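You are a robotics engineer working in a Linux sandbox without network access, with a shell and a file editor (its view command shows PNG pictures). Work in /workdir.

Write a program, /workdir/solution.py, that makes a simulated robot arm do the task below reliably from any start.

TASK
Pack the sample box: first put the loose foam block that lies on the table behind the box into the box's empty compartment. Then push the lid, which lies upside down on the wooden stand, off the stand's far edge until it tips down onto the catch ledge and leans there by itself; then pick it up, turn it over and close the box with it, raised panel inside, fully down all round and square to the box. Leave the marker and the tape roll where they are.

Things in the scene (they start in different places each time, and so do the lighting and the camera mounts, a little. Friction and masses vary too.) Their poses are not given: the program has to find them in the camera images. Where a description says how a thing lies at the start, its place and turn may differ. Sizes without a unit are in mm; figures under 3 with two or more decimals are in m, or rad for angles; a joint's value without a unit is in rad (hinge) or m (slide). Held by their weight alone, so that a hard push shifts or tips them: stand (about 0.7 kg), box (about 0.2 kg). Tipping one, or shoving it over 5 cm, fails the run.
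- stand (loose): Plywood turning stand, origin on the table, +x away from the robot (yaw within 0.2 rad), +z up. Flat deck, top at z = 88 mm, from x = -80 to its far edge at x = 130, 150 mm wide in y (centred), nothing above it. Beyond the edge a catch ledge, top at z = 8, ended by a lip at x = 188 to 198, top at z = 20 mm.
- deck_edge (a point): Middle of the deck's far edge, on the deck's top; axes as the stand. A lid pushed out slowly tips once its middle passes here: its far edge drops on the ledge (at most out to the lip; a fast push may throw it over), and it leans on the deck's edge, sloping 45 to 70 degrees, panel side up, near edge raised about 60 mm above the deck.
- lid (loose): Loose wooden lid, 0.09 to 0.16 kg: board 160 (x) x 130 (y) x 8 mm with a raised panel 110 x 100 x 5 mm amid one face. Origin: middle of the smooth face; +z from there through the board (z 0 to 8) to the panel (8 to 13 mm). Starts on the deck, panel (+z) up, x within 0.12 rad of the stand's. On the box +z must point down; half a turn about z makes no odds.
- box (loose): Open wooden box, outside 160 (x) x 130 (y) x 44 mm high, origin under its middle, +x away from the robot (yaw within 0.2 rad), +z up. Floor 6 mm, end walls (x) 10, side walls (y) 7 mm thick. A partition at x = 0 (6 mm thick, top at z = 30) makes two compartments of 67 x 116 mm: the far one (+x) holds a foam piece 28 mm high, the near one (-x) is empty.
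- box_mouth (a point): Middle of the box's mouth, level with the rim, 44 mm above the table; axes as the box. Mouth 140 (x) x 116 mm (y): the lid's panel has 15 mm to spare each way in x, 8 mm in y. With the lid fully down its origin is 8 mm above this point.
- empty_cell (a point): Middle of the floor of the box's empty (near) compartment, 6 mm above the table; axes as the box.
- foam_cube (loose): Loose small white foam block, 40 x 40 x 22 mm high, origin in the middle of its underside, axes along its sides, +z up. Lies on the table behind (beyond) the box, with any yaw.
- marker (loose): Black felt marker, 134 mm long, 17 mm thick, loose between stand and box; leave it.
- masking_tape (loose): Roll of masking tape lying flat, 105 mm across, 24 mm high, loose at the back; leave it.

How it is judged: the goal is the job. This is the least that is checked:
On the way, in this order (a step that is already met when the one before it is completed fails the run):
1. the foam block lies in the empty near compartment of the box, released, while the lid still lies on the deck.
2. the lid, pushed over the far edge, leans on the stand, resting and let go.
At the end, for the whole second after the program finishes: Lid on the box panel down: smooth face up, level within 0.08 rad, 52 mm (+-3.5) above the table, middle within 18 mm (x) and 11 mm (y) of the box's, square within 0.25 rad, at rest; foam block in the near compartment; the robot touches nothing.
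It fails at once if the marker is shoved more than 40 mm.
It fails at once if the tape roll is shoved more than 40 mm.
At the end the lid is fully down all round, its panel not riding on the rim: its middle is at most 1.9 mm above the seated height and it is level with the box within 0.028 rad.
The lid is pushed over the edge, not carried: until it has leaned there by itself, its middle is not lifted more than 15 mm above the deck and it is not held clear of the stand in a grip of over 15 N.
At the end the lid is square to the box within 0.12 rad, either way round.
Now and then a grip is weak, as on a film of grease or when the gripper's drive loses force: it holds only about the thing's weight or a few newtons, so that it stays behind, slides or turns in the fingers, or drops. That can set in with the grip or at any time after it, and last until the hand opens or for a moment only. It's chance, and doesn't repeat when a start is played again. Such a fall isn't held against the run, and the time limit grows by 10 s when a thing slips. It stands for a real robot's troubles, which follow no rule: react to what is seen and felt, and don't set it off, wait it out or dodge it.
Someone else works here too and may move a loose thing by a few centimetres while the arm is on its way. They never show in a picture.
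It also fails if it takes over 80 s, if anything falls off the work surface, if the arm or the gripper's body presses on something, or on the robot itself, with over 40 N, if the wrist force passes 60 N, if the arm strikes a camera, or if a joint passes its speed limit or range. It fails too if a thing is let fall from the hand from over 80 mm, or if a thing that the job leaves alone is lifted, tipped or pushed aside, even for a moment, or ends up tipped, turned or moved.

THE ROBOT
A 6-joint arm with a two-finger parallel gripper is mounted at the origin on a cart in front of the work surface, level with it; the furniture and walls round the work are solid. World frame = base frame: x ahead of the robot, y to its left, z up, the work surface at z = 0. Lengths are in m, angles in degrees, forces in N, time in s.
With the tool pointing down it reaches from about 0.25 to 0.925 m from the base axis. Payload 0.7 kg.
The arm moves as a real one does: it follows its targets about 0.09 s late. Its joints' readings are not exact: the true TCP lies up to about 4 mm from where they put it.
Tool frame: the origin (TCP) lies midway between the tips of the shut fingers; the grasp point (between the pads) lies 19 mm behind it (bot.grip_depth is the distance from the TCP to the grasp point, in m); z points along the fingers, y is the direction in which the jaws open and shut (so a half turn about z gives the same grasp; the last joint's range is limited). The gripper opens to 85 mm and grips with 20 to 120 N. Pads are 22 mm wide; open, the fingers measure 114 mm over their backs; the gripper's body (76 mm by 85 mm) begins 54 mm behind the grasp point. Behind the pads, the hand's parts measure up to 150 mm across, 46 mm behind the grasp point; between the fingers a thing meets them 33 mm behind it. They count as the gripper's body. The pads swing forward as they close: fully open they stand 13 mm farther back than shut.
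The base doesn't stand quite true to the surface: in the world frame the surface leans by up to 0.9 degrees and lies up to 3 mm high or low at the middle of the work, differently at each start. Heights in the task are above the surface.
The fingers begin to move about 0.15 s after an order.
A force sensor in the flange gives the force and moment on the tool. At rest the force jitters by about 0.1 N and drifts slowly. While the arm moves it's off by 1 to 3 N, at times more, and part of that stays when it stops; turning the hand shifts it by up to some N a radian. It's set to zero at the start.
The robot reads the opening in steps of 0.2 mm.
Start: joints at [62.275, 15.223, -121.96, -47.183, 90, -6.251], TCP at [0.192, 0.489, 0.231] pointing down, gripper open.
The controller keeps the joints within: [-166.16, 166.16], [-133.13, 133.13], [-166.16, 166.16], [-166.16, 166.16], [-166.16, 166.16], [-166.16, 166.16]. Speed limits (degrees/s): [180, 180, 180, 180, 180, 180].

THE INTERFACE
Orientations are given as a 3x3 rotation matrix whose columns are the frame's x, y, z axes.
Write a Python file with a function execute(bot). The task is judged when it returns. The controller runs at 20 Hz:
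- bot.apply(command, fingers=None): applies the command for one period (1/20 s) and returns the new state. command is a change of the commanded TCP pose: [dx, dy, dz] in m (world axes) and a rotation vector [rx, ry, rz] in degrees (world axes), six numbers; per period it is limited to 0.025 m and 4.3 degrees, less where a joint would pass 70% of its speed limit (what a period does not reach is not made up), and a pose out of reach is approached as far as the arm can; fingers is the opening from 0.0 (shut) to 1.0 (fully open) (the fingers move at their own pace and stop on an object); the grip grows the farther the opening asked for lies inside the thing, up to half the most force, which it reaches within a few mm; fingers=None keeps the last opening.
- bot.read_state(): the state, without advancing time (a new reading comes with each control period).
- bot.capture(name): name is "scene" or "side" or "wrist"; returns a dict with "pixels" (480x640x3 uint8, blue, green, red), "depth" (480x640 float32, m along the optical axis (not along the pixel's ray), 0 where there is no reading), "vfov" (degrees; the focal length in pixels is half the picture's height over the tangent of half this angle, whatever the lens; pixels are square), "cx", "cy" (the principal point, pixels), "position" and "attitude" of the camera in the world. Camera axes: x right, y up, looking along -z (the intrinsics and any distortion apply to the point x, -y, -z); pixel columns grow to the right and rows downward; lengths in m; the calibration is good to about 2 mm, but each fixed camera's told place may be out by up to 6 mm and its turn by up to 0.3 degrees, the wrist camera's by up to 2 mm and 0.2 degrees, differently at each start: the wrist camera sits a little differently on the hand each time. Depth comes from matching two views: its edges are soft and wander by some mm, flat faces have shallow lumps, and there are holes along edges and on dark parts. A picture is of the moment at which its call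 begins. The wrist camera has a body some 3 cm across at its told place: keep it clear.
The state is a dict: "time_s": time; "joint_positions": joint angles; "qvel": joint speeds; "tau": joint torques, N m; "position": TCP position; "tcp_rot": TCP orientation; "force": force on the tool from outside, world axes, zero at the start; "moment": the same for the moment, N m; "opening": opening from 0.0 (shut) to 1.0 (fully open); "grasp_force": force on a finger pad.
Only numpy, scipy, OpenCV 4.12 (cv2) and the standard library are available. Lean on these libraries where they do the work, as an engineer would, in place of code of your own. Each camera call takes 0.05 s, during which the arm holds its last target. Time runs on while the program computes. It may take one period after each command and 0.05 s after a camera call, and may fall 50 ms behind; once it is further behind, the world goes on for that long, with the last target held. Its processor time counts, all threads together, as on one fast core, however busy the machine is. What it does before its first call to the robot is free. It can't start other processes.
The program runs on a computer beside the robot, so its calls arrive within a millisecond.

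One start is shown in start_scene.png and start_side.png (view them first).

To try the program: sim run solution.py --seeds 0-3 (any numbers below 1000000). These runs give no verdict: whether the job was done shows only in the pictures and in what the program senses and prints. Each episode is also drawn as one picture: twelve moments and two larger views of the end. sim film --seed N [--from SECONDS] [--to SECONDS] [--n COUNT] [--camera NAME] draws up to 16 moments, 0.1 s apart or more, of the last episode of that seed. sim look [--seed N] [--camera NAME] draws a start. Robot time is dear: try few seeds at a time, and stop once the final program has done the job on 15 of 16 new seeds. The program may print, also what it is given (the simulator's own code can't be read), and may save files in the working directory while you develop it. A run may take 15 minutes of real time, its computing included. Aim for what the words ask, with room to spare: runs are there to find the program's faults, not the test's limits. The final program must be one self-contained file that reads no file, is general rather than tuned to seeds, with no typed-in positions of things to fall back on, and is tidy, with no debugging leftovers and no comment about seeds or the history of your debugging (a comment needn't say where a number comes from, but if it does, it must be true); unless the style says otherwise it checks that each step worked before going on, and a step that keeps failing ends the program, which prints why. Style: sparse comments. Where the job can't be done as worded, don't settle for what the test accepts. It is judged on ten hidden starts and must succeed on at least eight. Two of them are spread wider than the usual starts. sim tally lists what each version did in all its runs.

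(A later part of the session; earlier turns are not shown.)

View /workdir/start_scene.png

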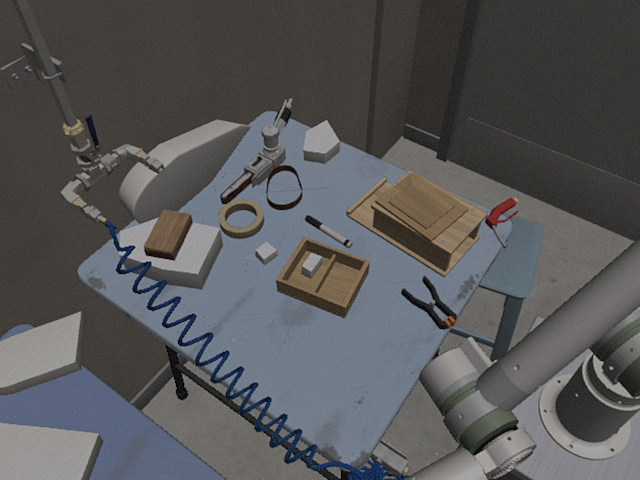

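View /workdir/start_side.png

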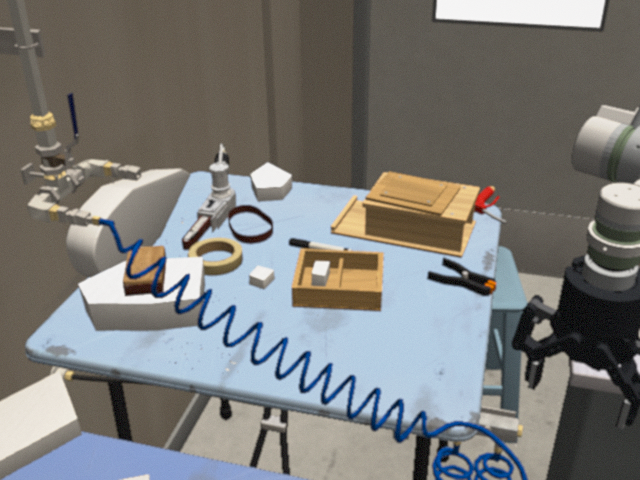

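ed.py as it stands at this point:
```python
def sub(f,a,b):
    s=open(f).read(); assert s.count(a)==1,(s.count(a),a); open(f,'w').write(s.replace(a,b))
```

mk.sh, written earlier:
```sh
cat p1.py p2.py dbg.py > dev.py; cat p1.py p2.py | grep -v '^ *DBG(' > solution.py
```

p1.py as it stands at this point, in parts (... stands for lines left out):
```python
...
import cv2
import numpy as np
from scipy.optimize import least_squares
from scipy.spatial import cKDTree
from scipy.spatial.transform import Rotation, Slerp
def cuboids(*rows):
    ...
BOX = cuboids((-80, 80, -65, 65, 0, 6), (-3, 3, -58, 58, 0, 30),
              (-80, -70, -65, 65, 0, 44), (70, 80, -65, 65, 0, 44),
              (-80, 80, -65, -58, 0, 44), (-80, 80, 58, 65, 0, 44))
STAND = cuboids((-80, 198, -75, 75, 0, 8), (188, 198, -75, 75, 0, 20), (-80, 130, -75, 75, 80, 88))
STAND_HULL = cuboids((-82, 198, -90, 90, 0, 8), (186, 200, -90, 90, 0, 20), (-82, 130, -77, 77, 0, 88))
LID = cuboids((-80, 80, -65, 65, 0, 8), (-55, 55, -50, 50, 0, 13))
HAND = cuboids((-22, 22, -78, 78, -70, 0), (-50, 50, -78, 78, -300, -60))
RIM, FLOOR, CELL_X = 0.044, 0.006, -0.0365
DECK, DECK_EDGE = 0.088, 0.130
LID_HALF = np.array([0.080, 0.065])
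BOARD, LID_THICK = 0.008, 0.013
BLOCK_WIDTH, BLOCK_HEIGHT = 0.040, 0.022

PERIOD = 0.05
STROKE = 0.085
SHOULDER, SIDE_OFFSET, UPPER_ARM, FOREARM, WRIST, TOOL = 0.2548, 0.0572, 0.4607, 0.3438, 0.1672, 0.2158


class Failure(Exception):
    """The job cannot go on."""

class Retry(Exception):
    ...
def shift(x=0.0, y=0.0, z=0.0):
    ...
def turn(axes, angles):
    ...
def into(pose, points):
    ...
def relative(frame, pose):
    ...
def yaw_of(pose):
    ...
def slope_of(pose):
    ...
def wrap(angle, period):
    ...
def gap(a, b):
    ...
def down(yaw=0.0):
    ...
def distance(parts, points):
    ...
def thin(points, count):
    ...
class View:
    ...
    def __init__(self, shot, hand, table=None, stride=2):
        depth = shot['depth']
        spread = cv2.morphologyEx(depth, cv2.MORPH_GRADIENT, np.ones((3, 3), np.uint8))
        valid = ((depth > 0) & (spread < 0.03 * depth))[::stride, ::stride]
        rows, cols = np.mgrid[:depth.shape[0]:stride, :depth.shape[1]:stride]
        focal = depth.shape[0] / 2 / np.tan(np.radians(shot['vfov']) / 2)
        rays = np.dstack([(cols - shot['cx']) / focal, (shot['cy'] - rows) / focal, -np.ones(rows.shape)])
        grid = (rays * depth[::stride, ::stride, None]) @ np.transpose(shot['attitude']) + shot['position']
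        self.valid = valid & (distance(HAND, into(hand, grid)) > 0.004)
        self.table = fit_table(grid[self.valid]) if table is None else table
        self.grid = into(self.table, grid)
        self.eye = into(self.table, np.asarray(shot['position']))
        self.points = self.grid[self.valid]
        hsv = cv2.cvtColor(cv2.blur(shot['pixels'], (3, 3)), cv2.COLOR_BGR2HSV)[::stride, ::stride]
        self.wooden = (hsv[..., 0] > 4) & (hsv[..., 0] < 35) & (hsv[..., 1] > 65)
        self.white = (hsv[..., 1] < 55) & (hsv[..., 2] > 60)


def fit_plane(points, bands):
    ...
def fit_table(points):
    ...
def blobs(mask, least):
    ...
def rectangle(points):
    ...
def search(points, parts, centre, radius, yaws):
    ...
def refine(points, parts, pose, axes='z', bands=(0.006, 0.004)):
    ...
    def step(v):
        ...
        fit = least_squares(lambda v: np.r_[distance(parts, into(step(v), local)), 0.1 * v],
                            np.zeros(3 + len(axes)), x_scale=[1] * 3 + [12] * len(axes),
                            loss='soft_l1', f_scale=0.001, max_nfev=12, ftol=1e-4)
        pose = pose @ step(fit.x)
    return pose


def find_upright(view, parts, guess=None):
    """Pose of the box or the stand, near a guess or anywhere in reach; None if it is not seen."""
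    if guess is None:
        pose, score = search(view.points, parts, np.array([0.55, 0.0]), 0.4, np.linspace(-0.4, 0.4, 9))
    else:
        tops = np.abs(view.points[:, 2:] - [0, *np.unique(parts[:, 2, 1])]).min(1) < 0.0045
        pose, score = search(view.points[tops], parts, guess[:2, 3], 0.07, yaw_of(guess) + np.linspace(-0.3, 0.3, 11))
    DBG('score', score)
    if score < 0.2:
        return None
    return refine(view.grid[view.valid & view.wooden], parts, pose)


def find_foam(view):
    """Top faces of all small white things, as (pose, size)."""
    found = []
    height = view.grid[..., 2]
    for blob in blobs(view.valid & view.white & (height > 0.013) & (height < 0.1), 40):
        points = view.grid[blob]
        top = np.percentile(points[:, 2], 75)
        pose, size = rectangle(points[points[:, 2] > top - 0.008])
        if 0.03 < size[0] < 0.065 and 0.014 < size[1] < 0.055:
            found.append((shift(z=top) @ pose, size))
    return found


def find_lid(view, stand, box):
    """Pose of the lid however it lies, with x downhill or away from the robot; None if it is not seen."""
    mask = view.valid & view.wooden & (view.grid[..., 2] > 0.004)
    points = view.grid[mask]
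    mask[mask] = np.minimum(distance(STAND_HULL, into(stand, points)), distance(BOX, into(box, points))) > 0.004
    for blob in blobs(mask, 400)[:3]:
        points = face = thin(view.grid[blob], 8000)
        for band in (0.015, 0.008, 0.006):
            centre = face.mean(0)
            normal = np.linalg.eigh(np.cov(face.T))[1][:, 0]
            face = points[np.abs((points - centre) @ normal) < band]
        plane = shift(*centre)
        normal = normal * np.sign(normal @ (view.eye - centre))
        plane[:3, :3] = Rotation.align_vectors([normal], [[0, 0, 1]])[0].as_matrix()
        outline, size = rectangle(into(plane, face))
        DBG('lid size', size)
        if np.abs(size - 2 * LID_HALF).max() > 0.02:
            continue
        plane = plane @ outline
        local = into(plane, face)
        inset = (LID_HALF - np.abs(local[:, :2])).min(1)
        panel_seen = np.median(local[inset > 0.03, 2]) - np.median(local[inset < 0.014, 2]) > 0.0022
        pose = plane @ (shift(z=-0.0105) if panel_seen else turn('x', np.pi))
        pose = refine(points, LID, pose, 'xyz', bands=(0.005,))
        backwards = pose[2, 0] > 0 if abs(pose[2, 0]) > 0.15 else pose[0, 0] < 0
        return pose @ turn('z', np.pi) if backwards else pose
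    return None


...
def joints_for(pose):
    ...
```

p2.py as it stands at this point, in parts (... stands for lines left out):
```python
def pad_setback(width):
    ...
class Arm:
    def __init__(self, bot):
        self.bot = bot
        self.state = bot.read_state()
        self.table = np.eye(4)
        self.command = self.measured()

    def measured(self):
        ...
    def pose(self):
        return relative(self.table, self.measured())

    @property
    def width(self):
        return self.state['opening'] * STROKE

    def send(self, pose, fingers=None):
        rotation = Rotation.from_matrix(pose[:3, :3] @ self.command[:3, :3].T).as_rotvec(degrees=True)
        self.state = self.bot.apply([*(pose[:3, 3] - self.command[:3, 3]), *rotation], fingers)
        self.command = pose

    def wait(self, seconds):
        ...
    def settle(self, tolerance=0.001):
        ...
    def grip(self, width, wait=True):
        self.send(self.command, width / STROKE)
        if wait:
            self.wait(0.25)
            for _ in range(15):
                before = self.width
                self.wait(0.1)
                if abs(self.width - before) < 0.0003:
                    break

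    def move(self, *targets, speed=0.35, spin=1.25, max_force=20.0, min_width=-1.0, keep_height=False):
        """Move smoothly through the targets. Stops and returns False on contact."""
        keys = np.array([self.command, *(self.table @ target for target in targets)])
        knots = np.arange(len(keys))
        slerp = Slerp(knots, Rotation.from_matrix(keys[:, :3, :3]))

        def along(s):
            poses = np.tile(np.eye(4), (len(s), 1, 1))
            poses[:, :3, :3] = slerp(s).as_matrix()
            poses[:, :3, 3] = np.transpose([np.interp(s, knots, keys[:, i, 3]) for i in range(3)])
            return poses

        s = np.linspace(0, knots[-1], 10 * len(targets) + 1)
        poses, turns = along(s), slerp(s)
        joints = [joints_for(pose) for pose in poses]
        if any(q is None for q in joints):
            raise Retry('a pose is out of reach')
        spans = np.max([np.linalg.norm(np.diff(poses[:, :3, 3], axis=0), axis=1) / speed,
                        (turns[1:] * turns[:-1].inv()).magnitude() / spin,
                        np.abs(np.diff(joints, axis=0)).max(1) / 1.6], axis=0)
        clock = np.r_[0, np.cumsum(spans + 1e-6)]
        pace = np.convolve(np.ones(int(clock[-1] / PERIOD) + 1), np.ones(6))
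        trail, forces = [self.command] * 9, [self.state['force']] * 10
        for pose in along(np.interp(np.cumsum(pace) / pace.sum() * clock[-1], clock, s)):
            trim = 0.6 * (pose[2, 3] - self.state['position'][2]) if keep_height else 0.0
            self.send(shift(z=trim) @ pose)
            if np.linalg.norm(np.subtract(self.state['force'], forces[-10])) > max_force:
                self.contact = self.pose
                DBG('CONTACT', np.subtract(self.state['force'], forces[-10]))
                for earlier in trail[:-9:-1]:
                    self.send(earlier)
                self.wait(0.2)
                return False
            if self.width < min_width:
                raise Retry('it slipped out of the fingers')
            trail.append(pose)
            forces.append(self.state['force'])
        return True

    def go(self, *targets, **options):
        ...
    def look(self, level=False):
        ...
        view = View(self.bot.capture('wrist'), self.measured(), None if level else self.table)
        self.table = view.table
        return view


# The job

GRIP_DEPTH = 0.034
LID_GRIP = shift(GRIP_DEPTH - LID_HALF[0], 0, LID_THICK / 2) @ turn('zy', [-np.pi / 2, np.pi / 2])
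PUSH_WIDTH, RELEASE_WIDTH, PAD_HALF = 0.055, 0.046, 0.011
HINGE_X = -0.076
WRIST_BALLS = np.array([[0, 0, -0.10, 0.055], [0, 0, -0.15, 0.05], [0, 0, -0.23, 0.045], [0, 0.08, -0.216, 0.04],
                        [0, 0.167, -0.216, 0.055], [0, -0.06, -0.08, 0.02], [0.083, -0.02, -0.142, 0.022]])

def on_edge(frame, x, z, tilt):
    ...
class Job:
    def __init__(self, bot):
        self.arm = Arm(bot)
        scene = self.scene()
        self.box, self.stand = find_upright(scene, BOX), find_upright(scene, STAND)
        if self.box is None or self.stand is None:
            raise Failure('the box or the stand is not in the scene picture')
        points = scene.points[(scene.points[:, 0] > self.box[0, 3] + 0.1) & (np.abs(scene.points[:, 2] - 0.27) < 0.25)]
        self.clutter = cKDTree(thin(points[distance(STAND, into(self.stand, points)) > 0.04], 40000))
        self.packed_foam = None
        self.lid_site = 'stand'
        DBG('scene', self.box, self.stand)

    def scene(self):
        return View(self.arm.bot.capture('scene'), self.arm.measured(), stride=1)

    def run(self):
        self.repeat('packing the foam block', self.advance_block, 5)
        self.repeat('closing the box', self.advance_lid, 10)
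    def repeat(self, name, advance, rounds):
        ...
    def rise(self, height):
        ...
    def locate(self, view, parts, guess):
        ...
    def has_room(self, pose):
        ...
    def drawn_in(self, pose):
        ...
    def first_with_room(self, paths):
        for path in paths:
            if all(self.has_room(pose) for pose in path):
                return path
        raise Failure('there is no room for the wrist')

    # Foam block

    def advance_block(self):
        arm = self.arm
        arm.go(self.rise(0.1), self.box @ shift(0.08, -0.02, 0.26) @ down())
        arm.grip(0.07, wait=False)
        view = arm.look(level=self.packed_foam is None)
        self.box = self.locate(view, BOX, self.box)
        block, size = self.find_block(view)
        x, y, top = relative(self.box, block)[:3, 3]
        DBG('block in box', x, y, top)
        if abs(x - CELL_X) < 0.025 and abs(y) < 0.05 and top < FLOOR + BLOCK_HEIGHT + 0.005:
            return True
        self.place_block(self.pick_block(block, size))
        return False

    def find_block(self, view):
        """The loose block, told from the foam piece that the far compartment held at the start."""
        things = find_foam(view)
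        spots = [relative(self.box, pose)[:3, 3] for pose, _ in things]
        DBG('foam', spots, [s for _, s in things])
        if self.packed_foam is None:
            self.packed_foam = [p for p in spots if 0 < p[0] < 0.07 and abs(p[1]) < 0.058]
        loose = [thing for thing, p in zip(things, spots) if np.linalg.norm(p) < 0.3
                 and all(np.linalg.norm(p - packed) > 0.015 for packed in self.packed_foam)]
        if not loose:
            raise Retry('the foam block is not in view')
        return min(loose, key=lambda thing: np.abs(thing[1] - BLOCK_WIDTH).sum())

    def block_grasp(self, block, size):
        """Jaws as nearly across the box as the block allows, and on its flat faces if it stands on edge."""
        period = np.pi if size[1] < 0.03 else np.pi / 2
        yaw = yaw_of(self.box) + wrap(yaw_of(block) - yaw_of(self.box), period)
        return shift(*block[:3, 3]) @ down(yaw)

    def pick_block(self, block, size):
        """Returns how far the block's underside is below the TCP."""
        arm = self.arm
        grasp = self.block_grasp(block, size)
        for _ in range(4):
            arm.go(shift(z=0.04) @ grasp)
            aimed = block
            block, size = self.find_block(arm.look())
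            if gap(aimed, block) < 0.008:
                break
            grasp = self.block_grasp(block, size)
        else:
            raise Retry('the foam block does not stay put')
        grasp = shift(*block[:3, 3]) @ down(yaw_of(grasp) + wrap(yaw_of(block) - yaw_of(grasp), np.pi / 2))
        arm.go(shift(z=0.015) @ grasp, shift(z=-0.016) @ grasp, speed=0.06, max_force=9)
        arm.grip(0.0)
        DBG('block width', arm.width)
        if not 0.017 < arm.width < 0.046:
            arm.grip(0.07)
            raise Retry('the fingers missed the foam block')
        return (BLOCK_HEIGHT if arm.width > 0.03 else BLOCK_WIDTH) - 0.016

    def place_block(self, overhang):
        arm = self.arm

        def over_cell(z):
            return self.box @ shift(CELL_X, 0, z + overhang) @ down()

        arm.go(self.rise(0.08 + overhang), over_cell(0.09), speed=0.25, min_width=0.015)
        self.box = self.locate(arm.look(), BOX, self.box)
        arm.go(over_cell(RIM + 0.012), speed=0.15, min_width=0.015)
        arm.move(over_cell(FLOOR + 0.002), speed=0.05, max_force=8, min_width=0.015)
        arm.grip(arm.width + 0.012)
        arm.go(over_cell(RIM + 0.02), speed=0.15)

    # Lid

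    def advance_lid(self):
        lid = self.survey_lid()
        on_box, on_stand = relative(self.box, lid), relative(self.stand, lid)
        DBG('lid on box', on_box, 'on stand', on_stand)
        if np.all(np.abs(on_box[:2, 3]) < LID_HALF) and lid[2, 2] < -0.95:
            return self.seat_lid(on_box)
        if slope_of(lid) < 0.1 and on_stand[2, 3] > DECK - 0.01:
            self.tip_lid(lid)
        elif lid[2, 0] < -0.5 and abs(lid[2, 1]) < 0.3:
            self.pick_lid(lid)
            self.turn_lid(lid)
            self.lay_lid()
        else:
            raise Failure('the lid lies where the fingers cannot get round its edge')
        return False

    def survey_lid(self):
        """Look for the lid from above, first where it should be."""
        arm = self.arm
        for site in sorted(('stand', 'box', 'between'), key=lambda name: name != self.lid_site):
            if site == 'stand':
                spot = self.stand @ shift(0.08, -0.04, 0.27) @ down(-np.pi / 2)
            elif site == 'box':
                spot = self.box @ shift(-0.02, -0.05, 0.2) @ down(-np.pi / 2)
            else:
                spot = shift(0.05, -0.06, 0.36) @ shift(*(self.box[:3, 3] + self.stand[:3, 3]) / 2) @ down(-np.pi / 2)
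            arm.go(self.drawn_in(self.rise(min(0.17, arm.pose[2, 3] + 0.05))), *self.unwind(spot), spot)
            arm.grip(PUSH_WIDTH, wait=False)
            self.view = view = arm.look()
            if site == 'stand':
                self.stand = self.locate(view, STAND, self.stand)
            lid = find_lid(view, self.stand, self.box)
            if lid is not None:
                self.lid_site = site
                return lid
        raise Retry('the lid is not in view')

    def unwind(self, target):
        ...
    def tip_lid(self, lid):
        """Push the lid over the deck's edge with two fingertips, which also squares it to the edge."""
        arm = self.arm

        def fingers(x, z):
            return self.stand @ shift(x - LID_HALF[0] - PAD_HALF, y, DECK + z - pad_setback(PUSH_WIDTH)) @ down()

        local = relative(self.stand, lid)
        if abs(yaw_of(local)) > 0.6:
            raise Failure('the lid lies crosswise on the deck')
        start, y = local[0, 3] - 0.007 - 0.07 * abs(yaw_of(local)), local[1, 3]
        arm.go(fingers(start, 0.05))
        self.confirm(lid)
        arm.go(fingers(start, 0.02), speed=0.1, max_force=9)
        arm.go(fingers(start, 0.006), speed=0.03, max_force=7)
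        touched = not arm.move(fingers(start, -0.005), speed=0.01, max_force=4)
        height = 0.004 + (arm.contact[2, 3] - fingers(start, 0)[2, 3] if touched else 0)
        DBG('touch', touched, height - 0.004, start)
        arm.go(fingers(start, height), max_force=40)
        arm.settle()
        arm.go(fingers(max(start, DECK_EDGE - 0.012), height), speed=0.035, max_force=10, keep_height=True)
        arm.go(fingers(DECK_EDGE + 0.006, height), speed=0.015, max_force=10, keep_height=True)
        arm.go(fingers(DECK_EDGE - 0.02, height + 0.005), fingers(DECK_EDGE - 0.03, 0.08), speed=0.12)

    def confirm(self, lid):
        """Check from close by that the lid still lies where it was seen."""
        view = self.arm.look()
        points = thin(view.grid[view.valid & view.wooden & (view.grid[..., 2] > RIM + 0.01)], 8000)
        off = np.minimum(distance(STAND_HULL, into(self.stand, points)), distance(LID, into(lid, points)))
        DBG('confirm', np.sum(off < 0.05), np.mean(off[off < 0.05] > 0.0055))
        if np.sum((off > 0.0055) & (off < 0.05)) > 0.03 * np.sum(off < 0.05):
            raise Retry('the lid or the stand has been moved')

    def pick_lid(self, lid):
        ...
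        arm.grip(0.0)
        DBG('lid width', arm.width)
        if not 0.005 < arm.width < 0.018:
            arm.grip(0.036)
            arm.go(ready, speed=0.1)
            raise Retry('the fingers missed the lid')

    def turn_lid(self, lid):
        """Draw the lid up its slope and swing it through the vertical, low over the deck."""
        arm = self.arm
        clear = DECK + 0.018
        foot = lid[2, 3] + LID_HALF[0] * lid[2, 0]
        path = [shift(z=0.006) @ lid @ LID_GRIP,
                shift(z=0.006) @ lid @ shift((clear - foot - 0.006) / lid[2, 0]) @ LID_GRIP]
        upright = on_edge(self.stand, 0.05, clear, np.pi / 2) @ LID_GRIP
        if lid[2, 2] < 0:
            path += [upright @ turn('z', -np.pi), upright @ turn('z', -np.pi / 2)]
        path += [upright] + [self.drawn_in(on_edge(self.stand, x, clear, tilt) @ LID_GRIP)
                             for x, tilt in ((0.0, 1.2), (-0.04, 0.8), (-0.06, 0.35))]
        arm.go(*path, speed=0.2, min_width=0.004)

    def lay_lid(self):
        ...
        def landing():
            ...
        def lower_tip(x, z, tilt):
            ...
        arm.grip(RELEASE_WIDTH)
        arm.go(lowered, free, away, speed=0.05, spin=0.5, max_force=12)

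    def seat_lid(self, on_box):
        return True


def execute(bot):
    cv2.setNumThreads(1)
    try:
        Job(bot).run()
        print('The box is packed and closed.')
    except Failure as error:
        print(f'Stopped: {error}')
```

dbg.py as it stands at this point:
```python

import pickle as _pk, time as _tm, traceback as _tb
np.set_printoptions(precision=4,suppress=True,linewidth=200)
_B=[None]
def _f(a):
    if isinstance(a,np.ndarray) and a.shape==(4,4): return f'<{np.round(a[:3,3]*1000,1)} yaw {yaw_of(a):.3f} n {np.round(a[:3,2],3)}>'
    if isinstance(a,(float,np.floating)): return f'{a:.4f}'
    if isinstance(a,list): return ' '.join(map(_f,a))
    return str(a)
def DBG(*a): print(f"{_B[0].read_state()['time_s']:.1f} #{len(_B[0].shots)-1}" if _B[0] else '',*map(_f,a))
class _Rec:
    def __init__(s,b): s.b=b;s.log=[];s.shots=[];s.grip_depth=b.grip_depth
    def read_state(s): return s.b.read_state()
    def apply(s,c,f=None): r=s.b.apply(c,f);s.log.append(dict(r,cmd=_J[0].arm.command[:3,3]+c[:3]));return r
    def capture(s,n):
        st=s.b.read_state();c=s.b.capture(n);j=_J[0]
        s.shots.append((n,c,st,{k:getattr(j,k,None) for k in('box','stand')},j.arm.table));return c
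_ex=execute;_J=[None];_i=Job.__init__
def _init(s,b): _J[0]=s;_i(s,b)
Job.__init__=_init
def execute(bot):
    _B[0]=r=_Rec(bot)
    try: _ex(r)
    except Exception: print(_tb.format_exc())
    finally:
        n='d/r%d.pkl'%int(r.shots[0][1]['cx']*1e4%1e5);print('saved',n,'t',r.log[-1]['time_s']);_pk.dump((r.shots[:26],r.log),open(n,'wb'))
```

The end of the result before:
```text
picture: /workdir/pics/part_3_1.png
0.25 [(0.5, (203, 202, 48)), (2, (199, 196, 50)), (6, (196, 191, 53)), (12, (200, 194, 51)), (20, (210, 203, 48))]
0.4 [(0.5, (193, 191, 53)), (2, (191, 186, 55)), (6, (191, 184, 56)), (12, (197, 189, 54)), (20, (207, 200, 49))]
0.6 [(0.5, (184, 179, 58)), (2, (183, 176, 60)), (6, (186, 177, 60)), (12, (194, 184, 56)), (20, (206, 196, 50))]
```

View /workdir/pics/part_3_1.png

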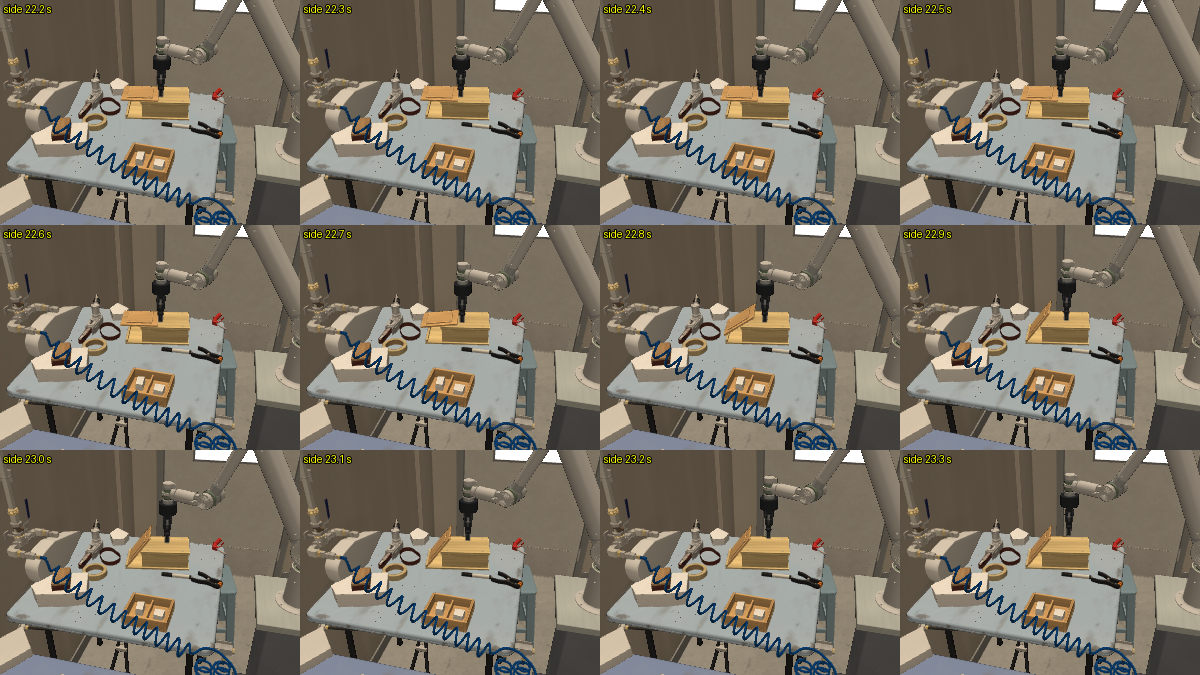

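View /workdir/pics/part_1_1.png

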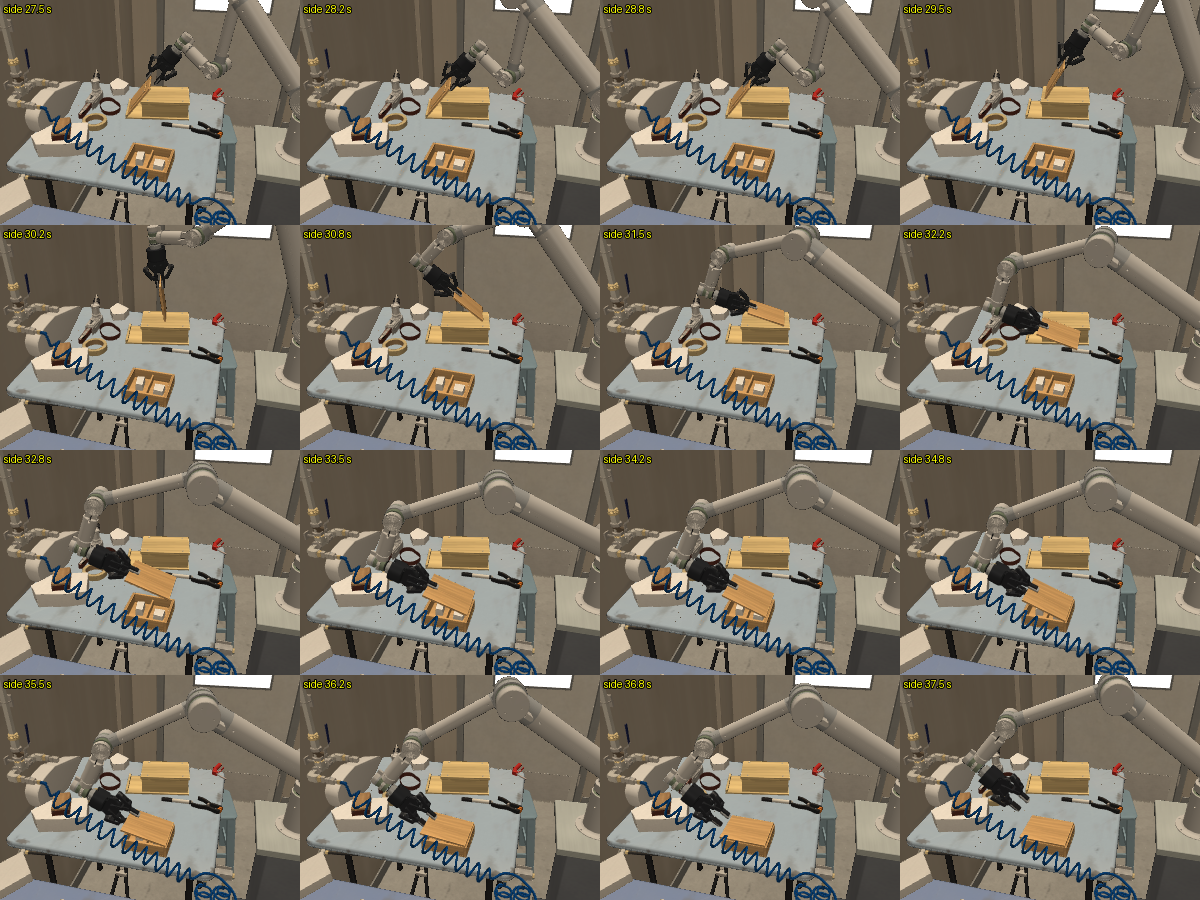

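```bash
cd /workdir; cat > e3.py <<'E'
from ed import sub
import re
def between(f,a,b,new):
    s=open(f).read(); i=s.index(a); j=s.index(b,i); open(f,'w').write(s[:i]+new+s[j:])
sub('p1.py',"def find_upright(",'''def realign(points, parts, pose, reach, swing):
    """Refit a model that may have slid and turned in its own xy plane; the points should all be its own."""
    local = into(pose, thin(points, 200))
    steps = np.arange(-reach, reach + 0.001, 0.004)
    offsets = np.stack(np.meshgrid(steps, steps, [0]), -1).reshape(-1, 3)
    yaws = np.arange(-swing, swing + 0.01, 0.05)
    costs = np.array([np.minimum(np.abs(distance(parts, into(turn('z', yaw), local - offsets[:, None]))), 0.008).mean(1)
                      for yaw in yaws]) + 0.02 * np.linalg.norm(offsets, axis=1)
    i, j = np.unravel_index(costs.argmin(), costs.shape)
    return refine(points, parts, pose @ shift(*offsets[j]) @ turn('z', yaws[i]))


def find_upright(''')
sub('p1.py',"""        self.wooden = (hsv""","        self.wooden = self.valid & (hsv")
sub('p1.py',"""        self.white = (hsv[..., 1] < 55) & (hsv[..., 2] > 60)
""","""        self.white = self.valid & (hsv[..., 1] < 55) & (hsv[..., 2] > 60)
        self.wood = self.grid[self.wooden]
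""")
sub('p1.py',"view.grid[view.valid & view.wooden]","view.wood");sub('p1.py',"view.valid & view.white","view.white");sub('p1.py',"view.valid & view.wooden","view.wooden")
sub('p1.py',"# Motion",'''def find_held_lid(view, expected):
    """Pose of the lid in the hand, from the edges of its board, which the wrist camera sees side on."""
    local = into(expected, view.wood)
    near = (np.abs(local - [0, 0, BOARD / 2]) < [0.13, 0.12, 0.011]).all(1)
    if near.sum() < 200:
        return expected
    edges = view.wood[near & (local[:, 2] < np.percentile(local[near, 2], 3) + 0.0055)]
    return realign(edges, LID_OUTLINE, expected, 0.04, 0.5)


# Motion''')
sub('p1.py',"HAND = ","LID_OUTLINE = cuboids((-80, 80, -65, 65, -100, 100))\nHAND = ")
f='p2.py'
sub(f,"keep_height=False):","give_way=False):")
sub(f,'''Stops and returns False on contact."""''','''Backs off and returns False on contact.

        speed is one value or one per target. With give_way the hand rises while it is pushed upwards.
        """''')
sub(f,"axis=1) / speed,","axis=1) / speeds,")
sub(f,"        spans = ","        speeds = np.repeat(np.broadcast_to(speed, len(targets)), 10)\n        spans = ")
sub(f,"""            trim = 0.6 * (pose[2, 3] - self.state['position'][2]) if keep_height else 0.0
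            self.send(shift(z=trim) @ pose)
""","""            if give_way:
                lift = np.clip(0.95 * lift + 0.0001 * max(0.0, forces[-1][2] - forces[0][2] - 1.5), 0, 0.002)
            self.send(shift(z=lift) @ pose)
""")
sub(f,"trail, forces = [self.command] * 9, [self.state['force']] * 10","trail, forces, lift = [self.command] * 9, [self.state['force']] * 10, 0.0")
sub(f,"        scene = self.scene()\n","        scene = View(bot.capture('scene'), self.arm.measured(), stride=1)\n")
between(f,"    def scene(self)","    def run(","")
sub(f,"        self.lid_site = 'stand'\n","        self.lid_site = 'stand'\n")
sub(f,"        self.command = self.measured()\n","        self.command = self.measured()\n        self.squeezing = False\n")
sub(f,"    def send(self","    @property\n    def holding(self):\n        return self.squeezing and self.width > MIN_HOLD\n\n    def send(self")
sub(f,"        self.send(self.command, width / STROKE)\n","        self.squeezing = width == 0\n        self.send(self.command, width / STROKE)\n")
sub(f," min_width=-1.0,","")
sub(f,"if self.width < min_width:","if loaded and not self.holding:")
sub(f,"        trail, forces, lift","        loaded = self.holding\n        trail, forces, lift")
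sub('p1.py',"STROKE = 0.085","STROKE, MIN_HOLD = 0.085, 0.004")
between(f,"    def advance_block","    def find_block",'''    def advance_block(self):
        arm = self.arm
        arm.go(self.rise(0.1), self.box @ shift(0.1, -0.02, 0.27) @ down())
        view = arm.look(level=self.packed_foam is None)
        self.box = self.locate(view, BOX, self.box)
        if not arm.holding:
            block, size = self.find_block(view)
            x, y, top = relative(self.box, block)[:3, 3]
            DBG('block in box', x, y, top)
            if abs(x - CELL_X) < 0.025 and abs(y) < 0.05 and top < FLOOR + BLOCK_HEIGHT + 0.005:
                return True
            self.pick_block(block, size)
        self.place_block()
        return False

''')
between(f,"    def pick_block","    def survey_lid",'''    def pick_block(self, block, size):
        arm = self.arm
        arm.grip(0.07, wait=False)
        for _ in range(4):
            grasp = self.block_grasp(block, size)
            arm.go(shift(z=0.04) @ grasp)
            block, size = self.find_block(arm.look())
            if gap(grasp, block) < 0.008:
                break
        else:
            raise Retry('the foam block does not stay put')
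        grasp = shift(*block[:3, 3]) @ down(yaw_of(grasp) + wrap(yaw_of(block) - yaw_of(grasp), np.pi / 2))
        if size[1] < 0.026 and abs(block[2, 3] - BLOCK_WIDTH - FLOOR / 2) < 0.006:
            inwards = np.sign(relative(grasp, self.box)[1, 3])
            arm.go(grasp @ shift(z=0.014), grasp @ shift(0, 0.048 * inwards, 0.014), speed=0.05, max_force=7)
            raise Retry('the foam block stood on edge and had to be laid flat')
        arm.go(shift(z=0.02) @ grasp, shift(z=-BLOCK_DEPTH) @ grasp, speed=0.05, max_force=8)
        arm.grip(0.0)
        DBG('block width', arm.width)
        if abs(arm.width - BLOCK_WIDTH) > 0.01:
            arm.grip(0.07)
            raise Retry('the fingers missed the foam block')

    def place_block(self):
        arm = self.arm

        def over_cell(z):
            return self.box @ shift(CELL_X, 0, z + BLOCK_HEIGHT - BLOCK_DEPTH) @ down()

        arm.go(self.rise(0.08), over_cell(0.074), speed=0.2)
        self.box = self.locate(arm.look(), BOX, self.box)
        if not arm.holding:
            raise Retry('it slipped out of the fingers')
        arm.move(over_cell(RIM + 0.012), over_cell(FLOOR + 0.002), speed=(0.1, 0.04), max_force=7)
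        arm.grip(BLOCK_WIDTH + 0.008)
        arm.go(self.rise(RIM + 0.025), speed=0.15)

    # Lid

    def advance_lid(self):
        if self.arm.holding:
            self.arm.go(self.drawn_in(self.rise(0.26)), self.drawn_in(self.over_deck(-0.04, 0.8)), speed=0.15)
            self.lay_lid()
            return False
        view, lid = self.survey_lid()
        on_box, on_stand = relative(self.box, lid), relative(self.stand, lid)
        DBG('lid on box', on_box) if self.lid_site == 'box' else DBG('lid on stand', on_stand, 'foot', (on_stand @ [.08, 0, 0, 1])[:3])
        if np.all(np.abs(on_box[:2, 3]) < LID_HALF) and lid[2, 2] < -0.95:
            return self.seat_lid(view, lid)
        if slope_of(lid) < 0.1 and on_stand[2, 3] > DECK - 0.01:
            self.tip_lid(lid)
        elif lid[2, 0] < -0.5 and abs(lid[2, 1]) < 0.3:
            self.pick_lid(lid)
            self.turn_lid(lid)
            self.lay_lid()
        else:
            raise Failure('the lid lies where the fingers cannot get round its edge')
        return False

''')
sub(f,"self.view = view =","view =");sub(f,"                return lid\n","                return view, lid\n")
between(f,"        height = 0.004 +","    def confirm",'''        height = 0.003 + (arm.contact[2, 3] - fingers(start, 0)[2, 3] if touched else 0)
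        DBG('touch', touched, height - 0.003, start)
        arm.go(fingers(start, height))
        arm.settle()
        # The path rises a little, or else the pads' friction would clamp the lid to the deck.
        end, raised = DECK_EDGE + 0.003, height + 0.002
        arm.go(fingers(min(start + 0.008, end), height), fingers(end - 0.006, raised), fingers(end, raised),
               speed=(0.012, 0.04, 0.015), max_force=12, give_way=True)
        for _ in range(3):
            arm.wait(0.15)
            arm.go(fingers(end - 0.008, raised), speed=0.03)
            arm.wait(0.3)
            if not self.still_flat(end, y):
                break
            end += 0.003
            DBG('further')
            arm.go(fingers(end, raised), speed=0.012, max_force=12, give_way=True)
        arm.go(fingers(end - 0.025, 0.03), fingers(end - 0.03, 0.08), speed=0.15)

    def still_flat(self, x, y):
        """Whether a lid with its middle at (x, y) of the stand still has its near end down."""
        points = into(self.stand @ shift(x - LID_HALF[0] + 0.012, y, DECK), self.arm.look().wood)
        heights = points[(np.abs(points[:, :2]) < [0.007, 0.04]).all(1), 2]
        return len(heights) > 20 and 0.005 < np.median(heights) < 0.02

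''')
sub(f,"view.grid[view.valid & view.wooden & (view.grid[..., 2] > RIM + 0.01)]","view.wood[view.wood[:, 2] > RIM + 0.01]")
between(f,"    def turn_lid","def execute",'''    def over_deck(self, x, tilt):
        return on_edge(self.stand, x, SWING_HEIGHT, tilt) @ LID_GRIP

    def turn_lid(self, lid):
        """Draw the lid up its slope and swing it through the vertical, low over the deck."""
        lifted = shift(z=0.006) @ lid
        foot = lifted[2, 3] + LID_HALF[0] * lid[2, 0]
        path = [lifted @ LID_GRIP, lifted @ shift((DECK + 0.025 - foot) / lid[2, 0]) @ LID_GRIP]
        upright = self.over_deck(0.05, np.pi / 2)
        if lid[2, 2] < 0:
            path += [upright @ turn('z', -np.pi), upright @ turn('z', -np.pi / 2)]
        path += [upright] + [self.drawn_in(self.over_deck(*at)) for at in ((0.0, 1.2), (-0.04, 0.8), (-0.06, 0.35))]
        self.arm.go(*path, speed=0.18)

    def landing(self, grip):
        """Hover and touch-down poses, with the lid as flat as the room for the wrist allows."""
        return self.first_with_room([on_edge(self.box, HINGE_X, RIM + z, tilt) @ grip for z in (0.025, 0.002)]
                                    for tilt in np.arange(0.35, 0.9, 0.05))

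    def lay_lid(self):
        """Set the free edge on the near wall, lower the other on one finger and draw that finger out."""
        arm = self.arm
        self.lid_site = 'box'
        hover, touch = self.landing(LID_GRIP)
        arm.go(self.drawn_in(shift(z=0.05) @ hover), hover, speed=(0.25, 0.15))
        for _ in range(3):
            view = arm.look()
            self.box = self.locate(view, BOX, self.box)
            grip = relative(find_held_lid(view, arm.pose @ np.linalg.inv(LID_GRIP)), arm.pose)
            DBG('held', LID_GRIP @ np.linalg.inv(grip), arm.width, 'tilt', -arm.pose[2, 2])
            hover, touch = self.landing(grip)
            aligned = gap(hover, arm.pose) < 0.012
            arm.go(hover, speed=0.1)
            if aligned:
                break
        if not arm.holding:
            raise Retry('it slipped out of the fingers')
        arm.move(touch, speed=0.04, max_force=6)
        in_box = relative(self.box, on_edge(self.box, HINGE_X, RIM, 0.0) @ grip)
        depth = LID_HALF[0] + grip[0, 3] - 0.006

        def lower_tip(x, z, tilt):
            return (self.box @ shift(HINGE_X + 2 * LID_HALF[0] + x, in_box[1, 3], RIM + z) @ turn('y', -tilt)
                    @ shift(*-in_box[:3, 3]) @ in_box @ shift(0, RELEASE_WIDTH / 2, pad_setback(RELEASE_WIDTH)))

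        release = self.first_with_room(
            [lower_tip(-0.003 - depth * np.cos(tilt), 0.011, tilt), lower_tip(0.012, 0.010, tilt),
             lower_tip(0.014, 0.025, tilt)] for tilt in np.arange(0.66, 1.15, 0.05))
        DBG('release tilt', -release[0][2, 2])
        arm.grip(RELEASE_WIDTH)
        arm.go(*release, speed=0.045, spin=0.4, max_force=12)

    def seat_lid(self, view, lid):
        """True if the lid is fully down and square; if not, push it towards the middle of the box."""
        below = view.wood[(np.abs(view.wood[:, 2] - 0.026) < 0.021) & (distance(LID, into(lid, view.wood)) > 0.004)]
        below = below[distance(BOX, into(self.box, below)) < 0.05]
        if len(below) > 100 and np.mean(distance(BOX, into(self.box, below)) > 0.006) > 0.15:
            self.box = realign(below, BOX, self.box, 0.048, 0.2)
            DBG('box moved', self.box)
        around = view.points[(np.abs(view.points - [*lid[:2, 3], 0]) < [0.2, 0.2, 0.008]).all(1)]
        on_table = relative(fit_plane(thin(around, 4000), (0.004, 0.002)), lid)
        on_box = relative(self.box, lid)
        x, y, skew = *on_box[:2, 3], wrap(yaw_of(on_box), np.pi)
        seated = abs(on_table[2, 3] - RIM - BOARD) < 0.0018 and slope_of(on_table) < 0.018
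        DBG('FINAL', on_table[2, 3], slope_of(on_table), x, y, skew)
        if seated and abs(x) < 0.013 and abs(skew) < 0.07:
            return True
        axis = int(abs(y) + 0.05 * abs(skew) > 0.5 * abs(x))
        outwards = np.eye(2)[axis] * np.sign(on_box[axis, 3])

        def fingers(out, z):
            return (self.box @ shift(*outwards * (LID_HALF[axis] + PAD_HALF + out), RIM + z - pad_setback(PUSH_WIDTH))
                    @ down(-np.pi / 2 * axis))

        out = abs(on_box[axis, 3]) + 0.06 * abs(skew) + 0.01
        self.arm.go(fingers(out, 0.04))
        self.arm.go(fingers(out, -0.003), fingers(0.001, 0), speed=(0.04, 0.02), max_force=9)
        self.arm.go(fingers(0.01, 0.002), fingers(0.012, 0.04), speed=0.08)
        return False


''')
E
python3 e3.py; sed -i "/DBG('lid size'/s/DBG('lid size', size)/DBG('lid size', size) if np.abs(size - 2 * LID_HALF).max() > 0.007 else 0/; s/DBG('score', score)/DBG('score', score) if score < 0.3 else 0/" p1.py; sed -i "/DBG('foam'/d" p2.py; sh mk.sh; sim run dev.py --seeds 2-5
```

```text
seed 2: ran (7.24 s, 0.24 s of it while the program computed)
  peaks (forces smoothed over 0.04 s; joint_speed as a share of its limit): {'wrist_N': 1.35, 'joint_speed': 0.38}
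  printed:
    0.2 #0 score 0.2813
    0.3 #0 scene <[394.3 -91.2  -4. ] yaw -0.247 n [0. 0. 1.]> <[461.  119.9   3.1] yaw -0.166 n [0. 0. 1.]>
    2.8 #1 located <[ 468.3 -119.7   -0. ] yaw -0.166 n [0. 0. 1.]>
    2.8 #1 block in box 0.1095 -0.0040 0.0343
    Traceback (most recent call last):
      File "/workdir/dev.py", line 783, in execute
        try: _ex(r)
             ~~~^^^
      File "/workdir/dev.py", line 757, in execute
        Job(bot).run()
        ~~~~~~~~~~~~^^
      File "/workdir/dev.py", line 446, in run
        self.repeat('packing the foam block', self.advance_block, 5)
        ~~~~~~~~~~~^^^^^^^^^^^^^^^^^^^^^^^^^^^^^^^^^^^^^^^^^^^^^^^^^
      File "/workdir/dev.py", line 454, in repeat
        if advance():
           ~~~~~~~^^
      File "/workdir/dev.py", line 500, in advance_block
        self.pick_block(block, size)
        ~~~~~~~~~~~~~~~^^^^^^^^^^^^^
      File "/workdir/dev.py", line 538, in pick_block
        arm.go(shift(z=0.02) @ grasp, shift(z=-BLOCK_DEPTH) @ grasp, speed=0.05, max_force=8)
                                               ^^^^^^^^^^^
    NameError: name 'BLOCK_DEPTH' is not defined. Did you mean: 'BLOCK_WIDTH'?
    
    saved d/r60807.pkl t 5.8917
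seed 3: ran (4.97 s, 0.27 s of it while the program computed)
  peaks (forces smoothed over 0.04 s; joint_speed as a share of its limit): {'wrist_N': 1.37, 'joint_speed': 0.24}
  printed:
    0.3 #0 scene <[516.4 209.    3.5] yaw -0.115 n [0. 0. 1.]> <[ 512.9 -284.4    4.8] yaw 0.043 n [0. 0. 1.]>
    2.4 #1 located <[509.9 211.9   0.1] yaw -0.130 n [0. 0. 1.]>
    2.4 #1 block in box 0.1457 0.0151 0.0223
    Traceback (most recent call last):
      File "/workdir/dev.py", line 783, in execute
        try: _ex(r)
             ~~~^^^
      File "/workdir/dev.py", line 757, in execute
        Job(bot).run()
        ~~~~~~~~~~~~^^
      File "/workdir/dev.py", line 446, in run
        self.repeat('packing the foam block', self.advance_block, 5)
        ~~~~~~~~~~~^^^^^^^^^^^^^^^^^^^^^^^^^^^^^^^^^^^^^^^^^^^^^^^^^
      File "/workdir/dev.py", line 454, in repeat
        if advance():
           ~~~~~~~^^
      File "/workdir/dev.py", line 500, in advance_block
        self.pick_block(block, size)
        ~~~~~~~~~~~~~~~^^^^^^^^^^^^^
      File "/workdir/dev.py", line 538, in pick_block
        arm.go(shift(z=0.02) @ grasp, shift(z=-BLOCK_DEPTH) @ grasp, speed=0.05, max_force=8)
                                               ^^^^^^^^^^^
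    NameError: name 'BLOCK_DEPTH' is not defined. Did you mean: 'BLOCK_WIDTH'?
    
    saved d/r60807.pkl t 3.6167
seed 4: ran (6.19 s, 0.19 s of it while the program computed)
  peaks (forces smoothed over 0.04 s; joint_speed as a share of its limit): {'wrist_N': 1.71, 'joint_speed': 0.37}
  printed:
    0.1 #0 score 0.2727
    0.2 #0 scene <[ 734. -124.    0.] yaw -0.400 n [0. 0. 1.]> <[490.1  99.5   6.1] yaw -0.166 n [0. 0. 1.]>
    3.5 #1 score 0.2931
    3.5 #1 located <[ 742. -128.    0.] yaw -0.220 n [0. 0. 1.]>
    3.5 #1 block in box -0.0542 -0.1188 0.0222
    Traceback (most recent call last):
      File "/workdir/dev.py", line 783, in execute
        try: _ex(r)
             ~~~^^^
      File "/workdir/dev.py", line 757, in execute
        Job(bot).run()
        ~~~~~~~~~~~~^^
      File "/workdir/dev.py", line 446, in run
        self.repeat('packing the foam block', self.advance_block, 5)
        ~~~~~~~~~~~^^^^^^^^^^^^^^^^^^^^^^^^^^^^^^^^^^^^^^^^^^^^^^^^^
      File "/workdir/dev.py", line 454, in repeat
        if advance():
           ~~~~~~~^^
      File "/workdir/dev.py", line 500, in advance_block
        self.pick_block(block, size)
        ~~~~~~~~~~~~~~~^^^^^^^^^^^^^
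      File "/workdir/dev.py", line 538, in pick_block
        arm.go(shift(z=0.02) @ grasp, shift(z=-BLOCK_DEPTH) @ grasp, speed=0.05, max_force=8)
                                               ^^^^^^^^^^^
    NameError: name 'BLOCK_DEPTH' is not defined. Did you mean: 'BLOCK_WIDTH'?
    
    saved d/r60807.pkl t 4.8417
seed 5: ran (5.65 s, 0.2 s of it while the program computed)
  peaks (forces smoothed over 0.04 s; joint_speed as a share of its limit): {'wrist_N': 1.51, 'joint_speed': 0.25}
  printed:
    0.2 #0 score 0.2846
    0.2 #0 scene <[602. -68.   0.] yaw 0.200 n [0. 0. 1.]> <[446.7 165.5   1.8] yaw -0.112 n [0. 0. 1.]>
    3.0 #1 score 0.2771
    3.0 #1 located <[634. -72.   0.] yaw 0.020 n [0. 0. 1.]>
    3.0 #1 block in box 0.0245 -0.1707 0.0222
    Traceback (most recent call last):
      File "/workdir/dev.py", line 783, in execute
        try: _ex(r)
             ~~~^^^
      File "/workdir/dev.py", line 757, in execute
        Job(bot).run()
        ~~~~~~~~~~~~^^
      File "/workdir/dev.py", line 446, in run
        self.repeat('packing the foam block', self.advance_block, 5)
        ~~~~~~~~~~~^^^^^^^^^^^^^^^^^^^^^^^^^^^^^^^^^^^^^^^^^^^^^^^^^
      File "/workdir/dev.py", line 454, in repeat
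        if advance():
           ~~~~~~~^^
      File "/workdir/dev.py", line 500, in advance_block
        self.pick_block(block, size)
        ~~~~~~~~~~~~~~~^^^^^^^^^^^^^
      File "/workdir/dev.py", line 538, in pick_block
        arm.go(shift(z=0.02) @ grasp, shift(z=-BLOCK_DEPTH) @ grasp, speed=0.05, max_force=8)
                                               ^^^^^^^^^^^
    NameError: name 'BLOCK_DEPTH' is not defined. Did you mean: 'BLOCK_WIDTH'?
    
    saved d/r60807.pkl t 4.3
seed 2 drawn, picture: /workdir/pics/film_9_2.png
seed 3 drawn, picture: /workdir/pics/film_9_3.png
seed 4 drawn, picture: /workdir/pics/film_9_4.png
seed 5 drawn, picture: /workdir/pics/film_9_5.png
4 run
```

```bash
cd /workdir; sed -i "s/^GRIP_DEPTH = 0.034/BLOCK_DEPTH, GRIP_DEPTH = 0.016, 0.034\nSWING_HEIGHT = DECK + 0.036/" p2.py; sed -i "s/int(r.shots\[0\]\[1\]\['cx'\]\*1e4%1e5)/int(r.shots[0][1]['position'][0]*1e7%1e5)/" dbg.py
cat > snap.py <<'E'
import pickle
def execute(bot):
    s=bot.read_state();c=bot.capture('scene');n='d/c%d.pkl'%int(c['position'][0]*1e7%1e5);pickle.dump(('scene',c,s),open(n,'wb'));print(n)
E
sim run snap.py --seeds 2-13 | grep -E 'd/c' | tr -d ' ' > d/list
cat > e4.py <<'E'
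from ed import sub
sub('p1.py',"""    if guess is None:
        pose, score = search(view.points, parts,""","""    points = view.points.copy()
    points[~view.wooden[view.valid], 2] *= points[~view.wooden[view.valid], 2] > 0.12
    if guess is None:
        pose, score = search(points, parts,""")
E
cat > t4.py <<'E'
exec(open('lib.py').read())
ims=[]
for n in open('d/list').read().split():
    x=pickle.load(open(n,'rb'));v=vw(x)
    p=v.points;w=v.wooden[v.valid];k=np.argsort(p[:,2]);p=p[k];w=w[k];i=((.95-p[:,0])/.004).astype(int);j=((.4-p[:,1])/.004).astype(int);m=(i>=0)&(i<165)&(j>=0)&(j<210)&(p[:,2]>-.02)&(p[:,2]<.115)
    H=np.zeros((165,210));H[i[m],j[m]]=p[m,2]+.02;W=np.zeros((165,210),bool);W[i[m],j[m]]=w[m]
    h=cv2.applyColorMap(np.clip(H/.08*255,0,255).astype('u1'),cv2.COLORMAP_TURBO);h[~W]//=3;ims.append(cv2.resize(h,None,fx=2.2,fy=2.2,interpolation=0))
cv2.imwrite('d/a.png',np.vstack([np.hstack(ims[i:i+4]) for i in(0,4,8)]))
E
sh mk.sh; python3 t4.py
```

View /workdir/d/a.png

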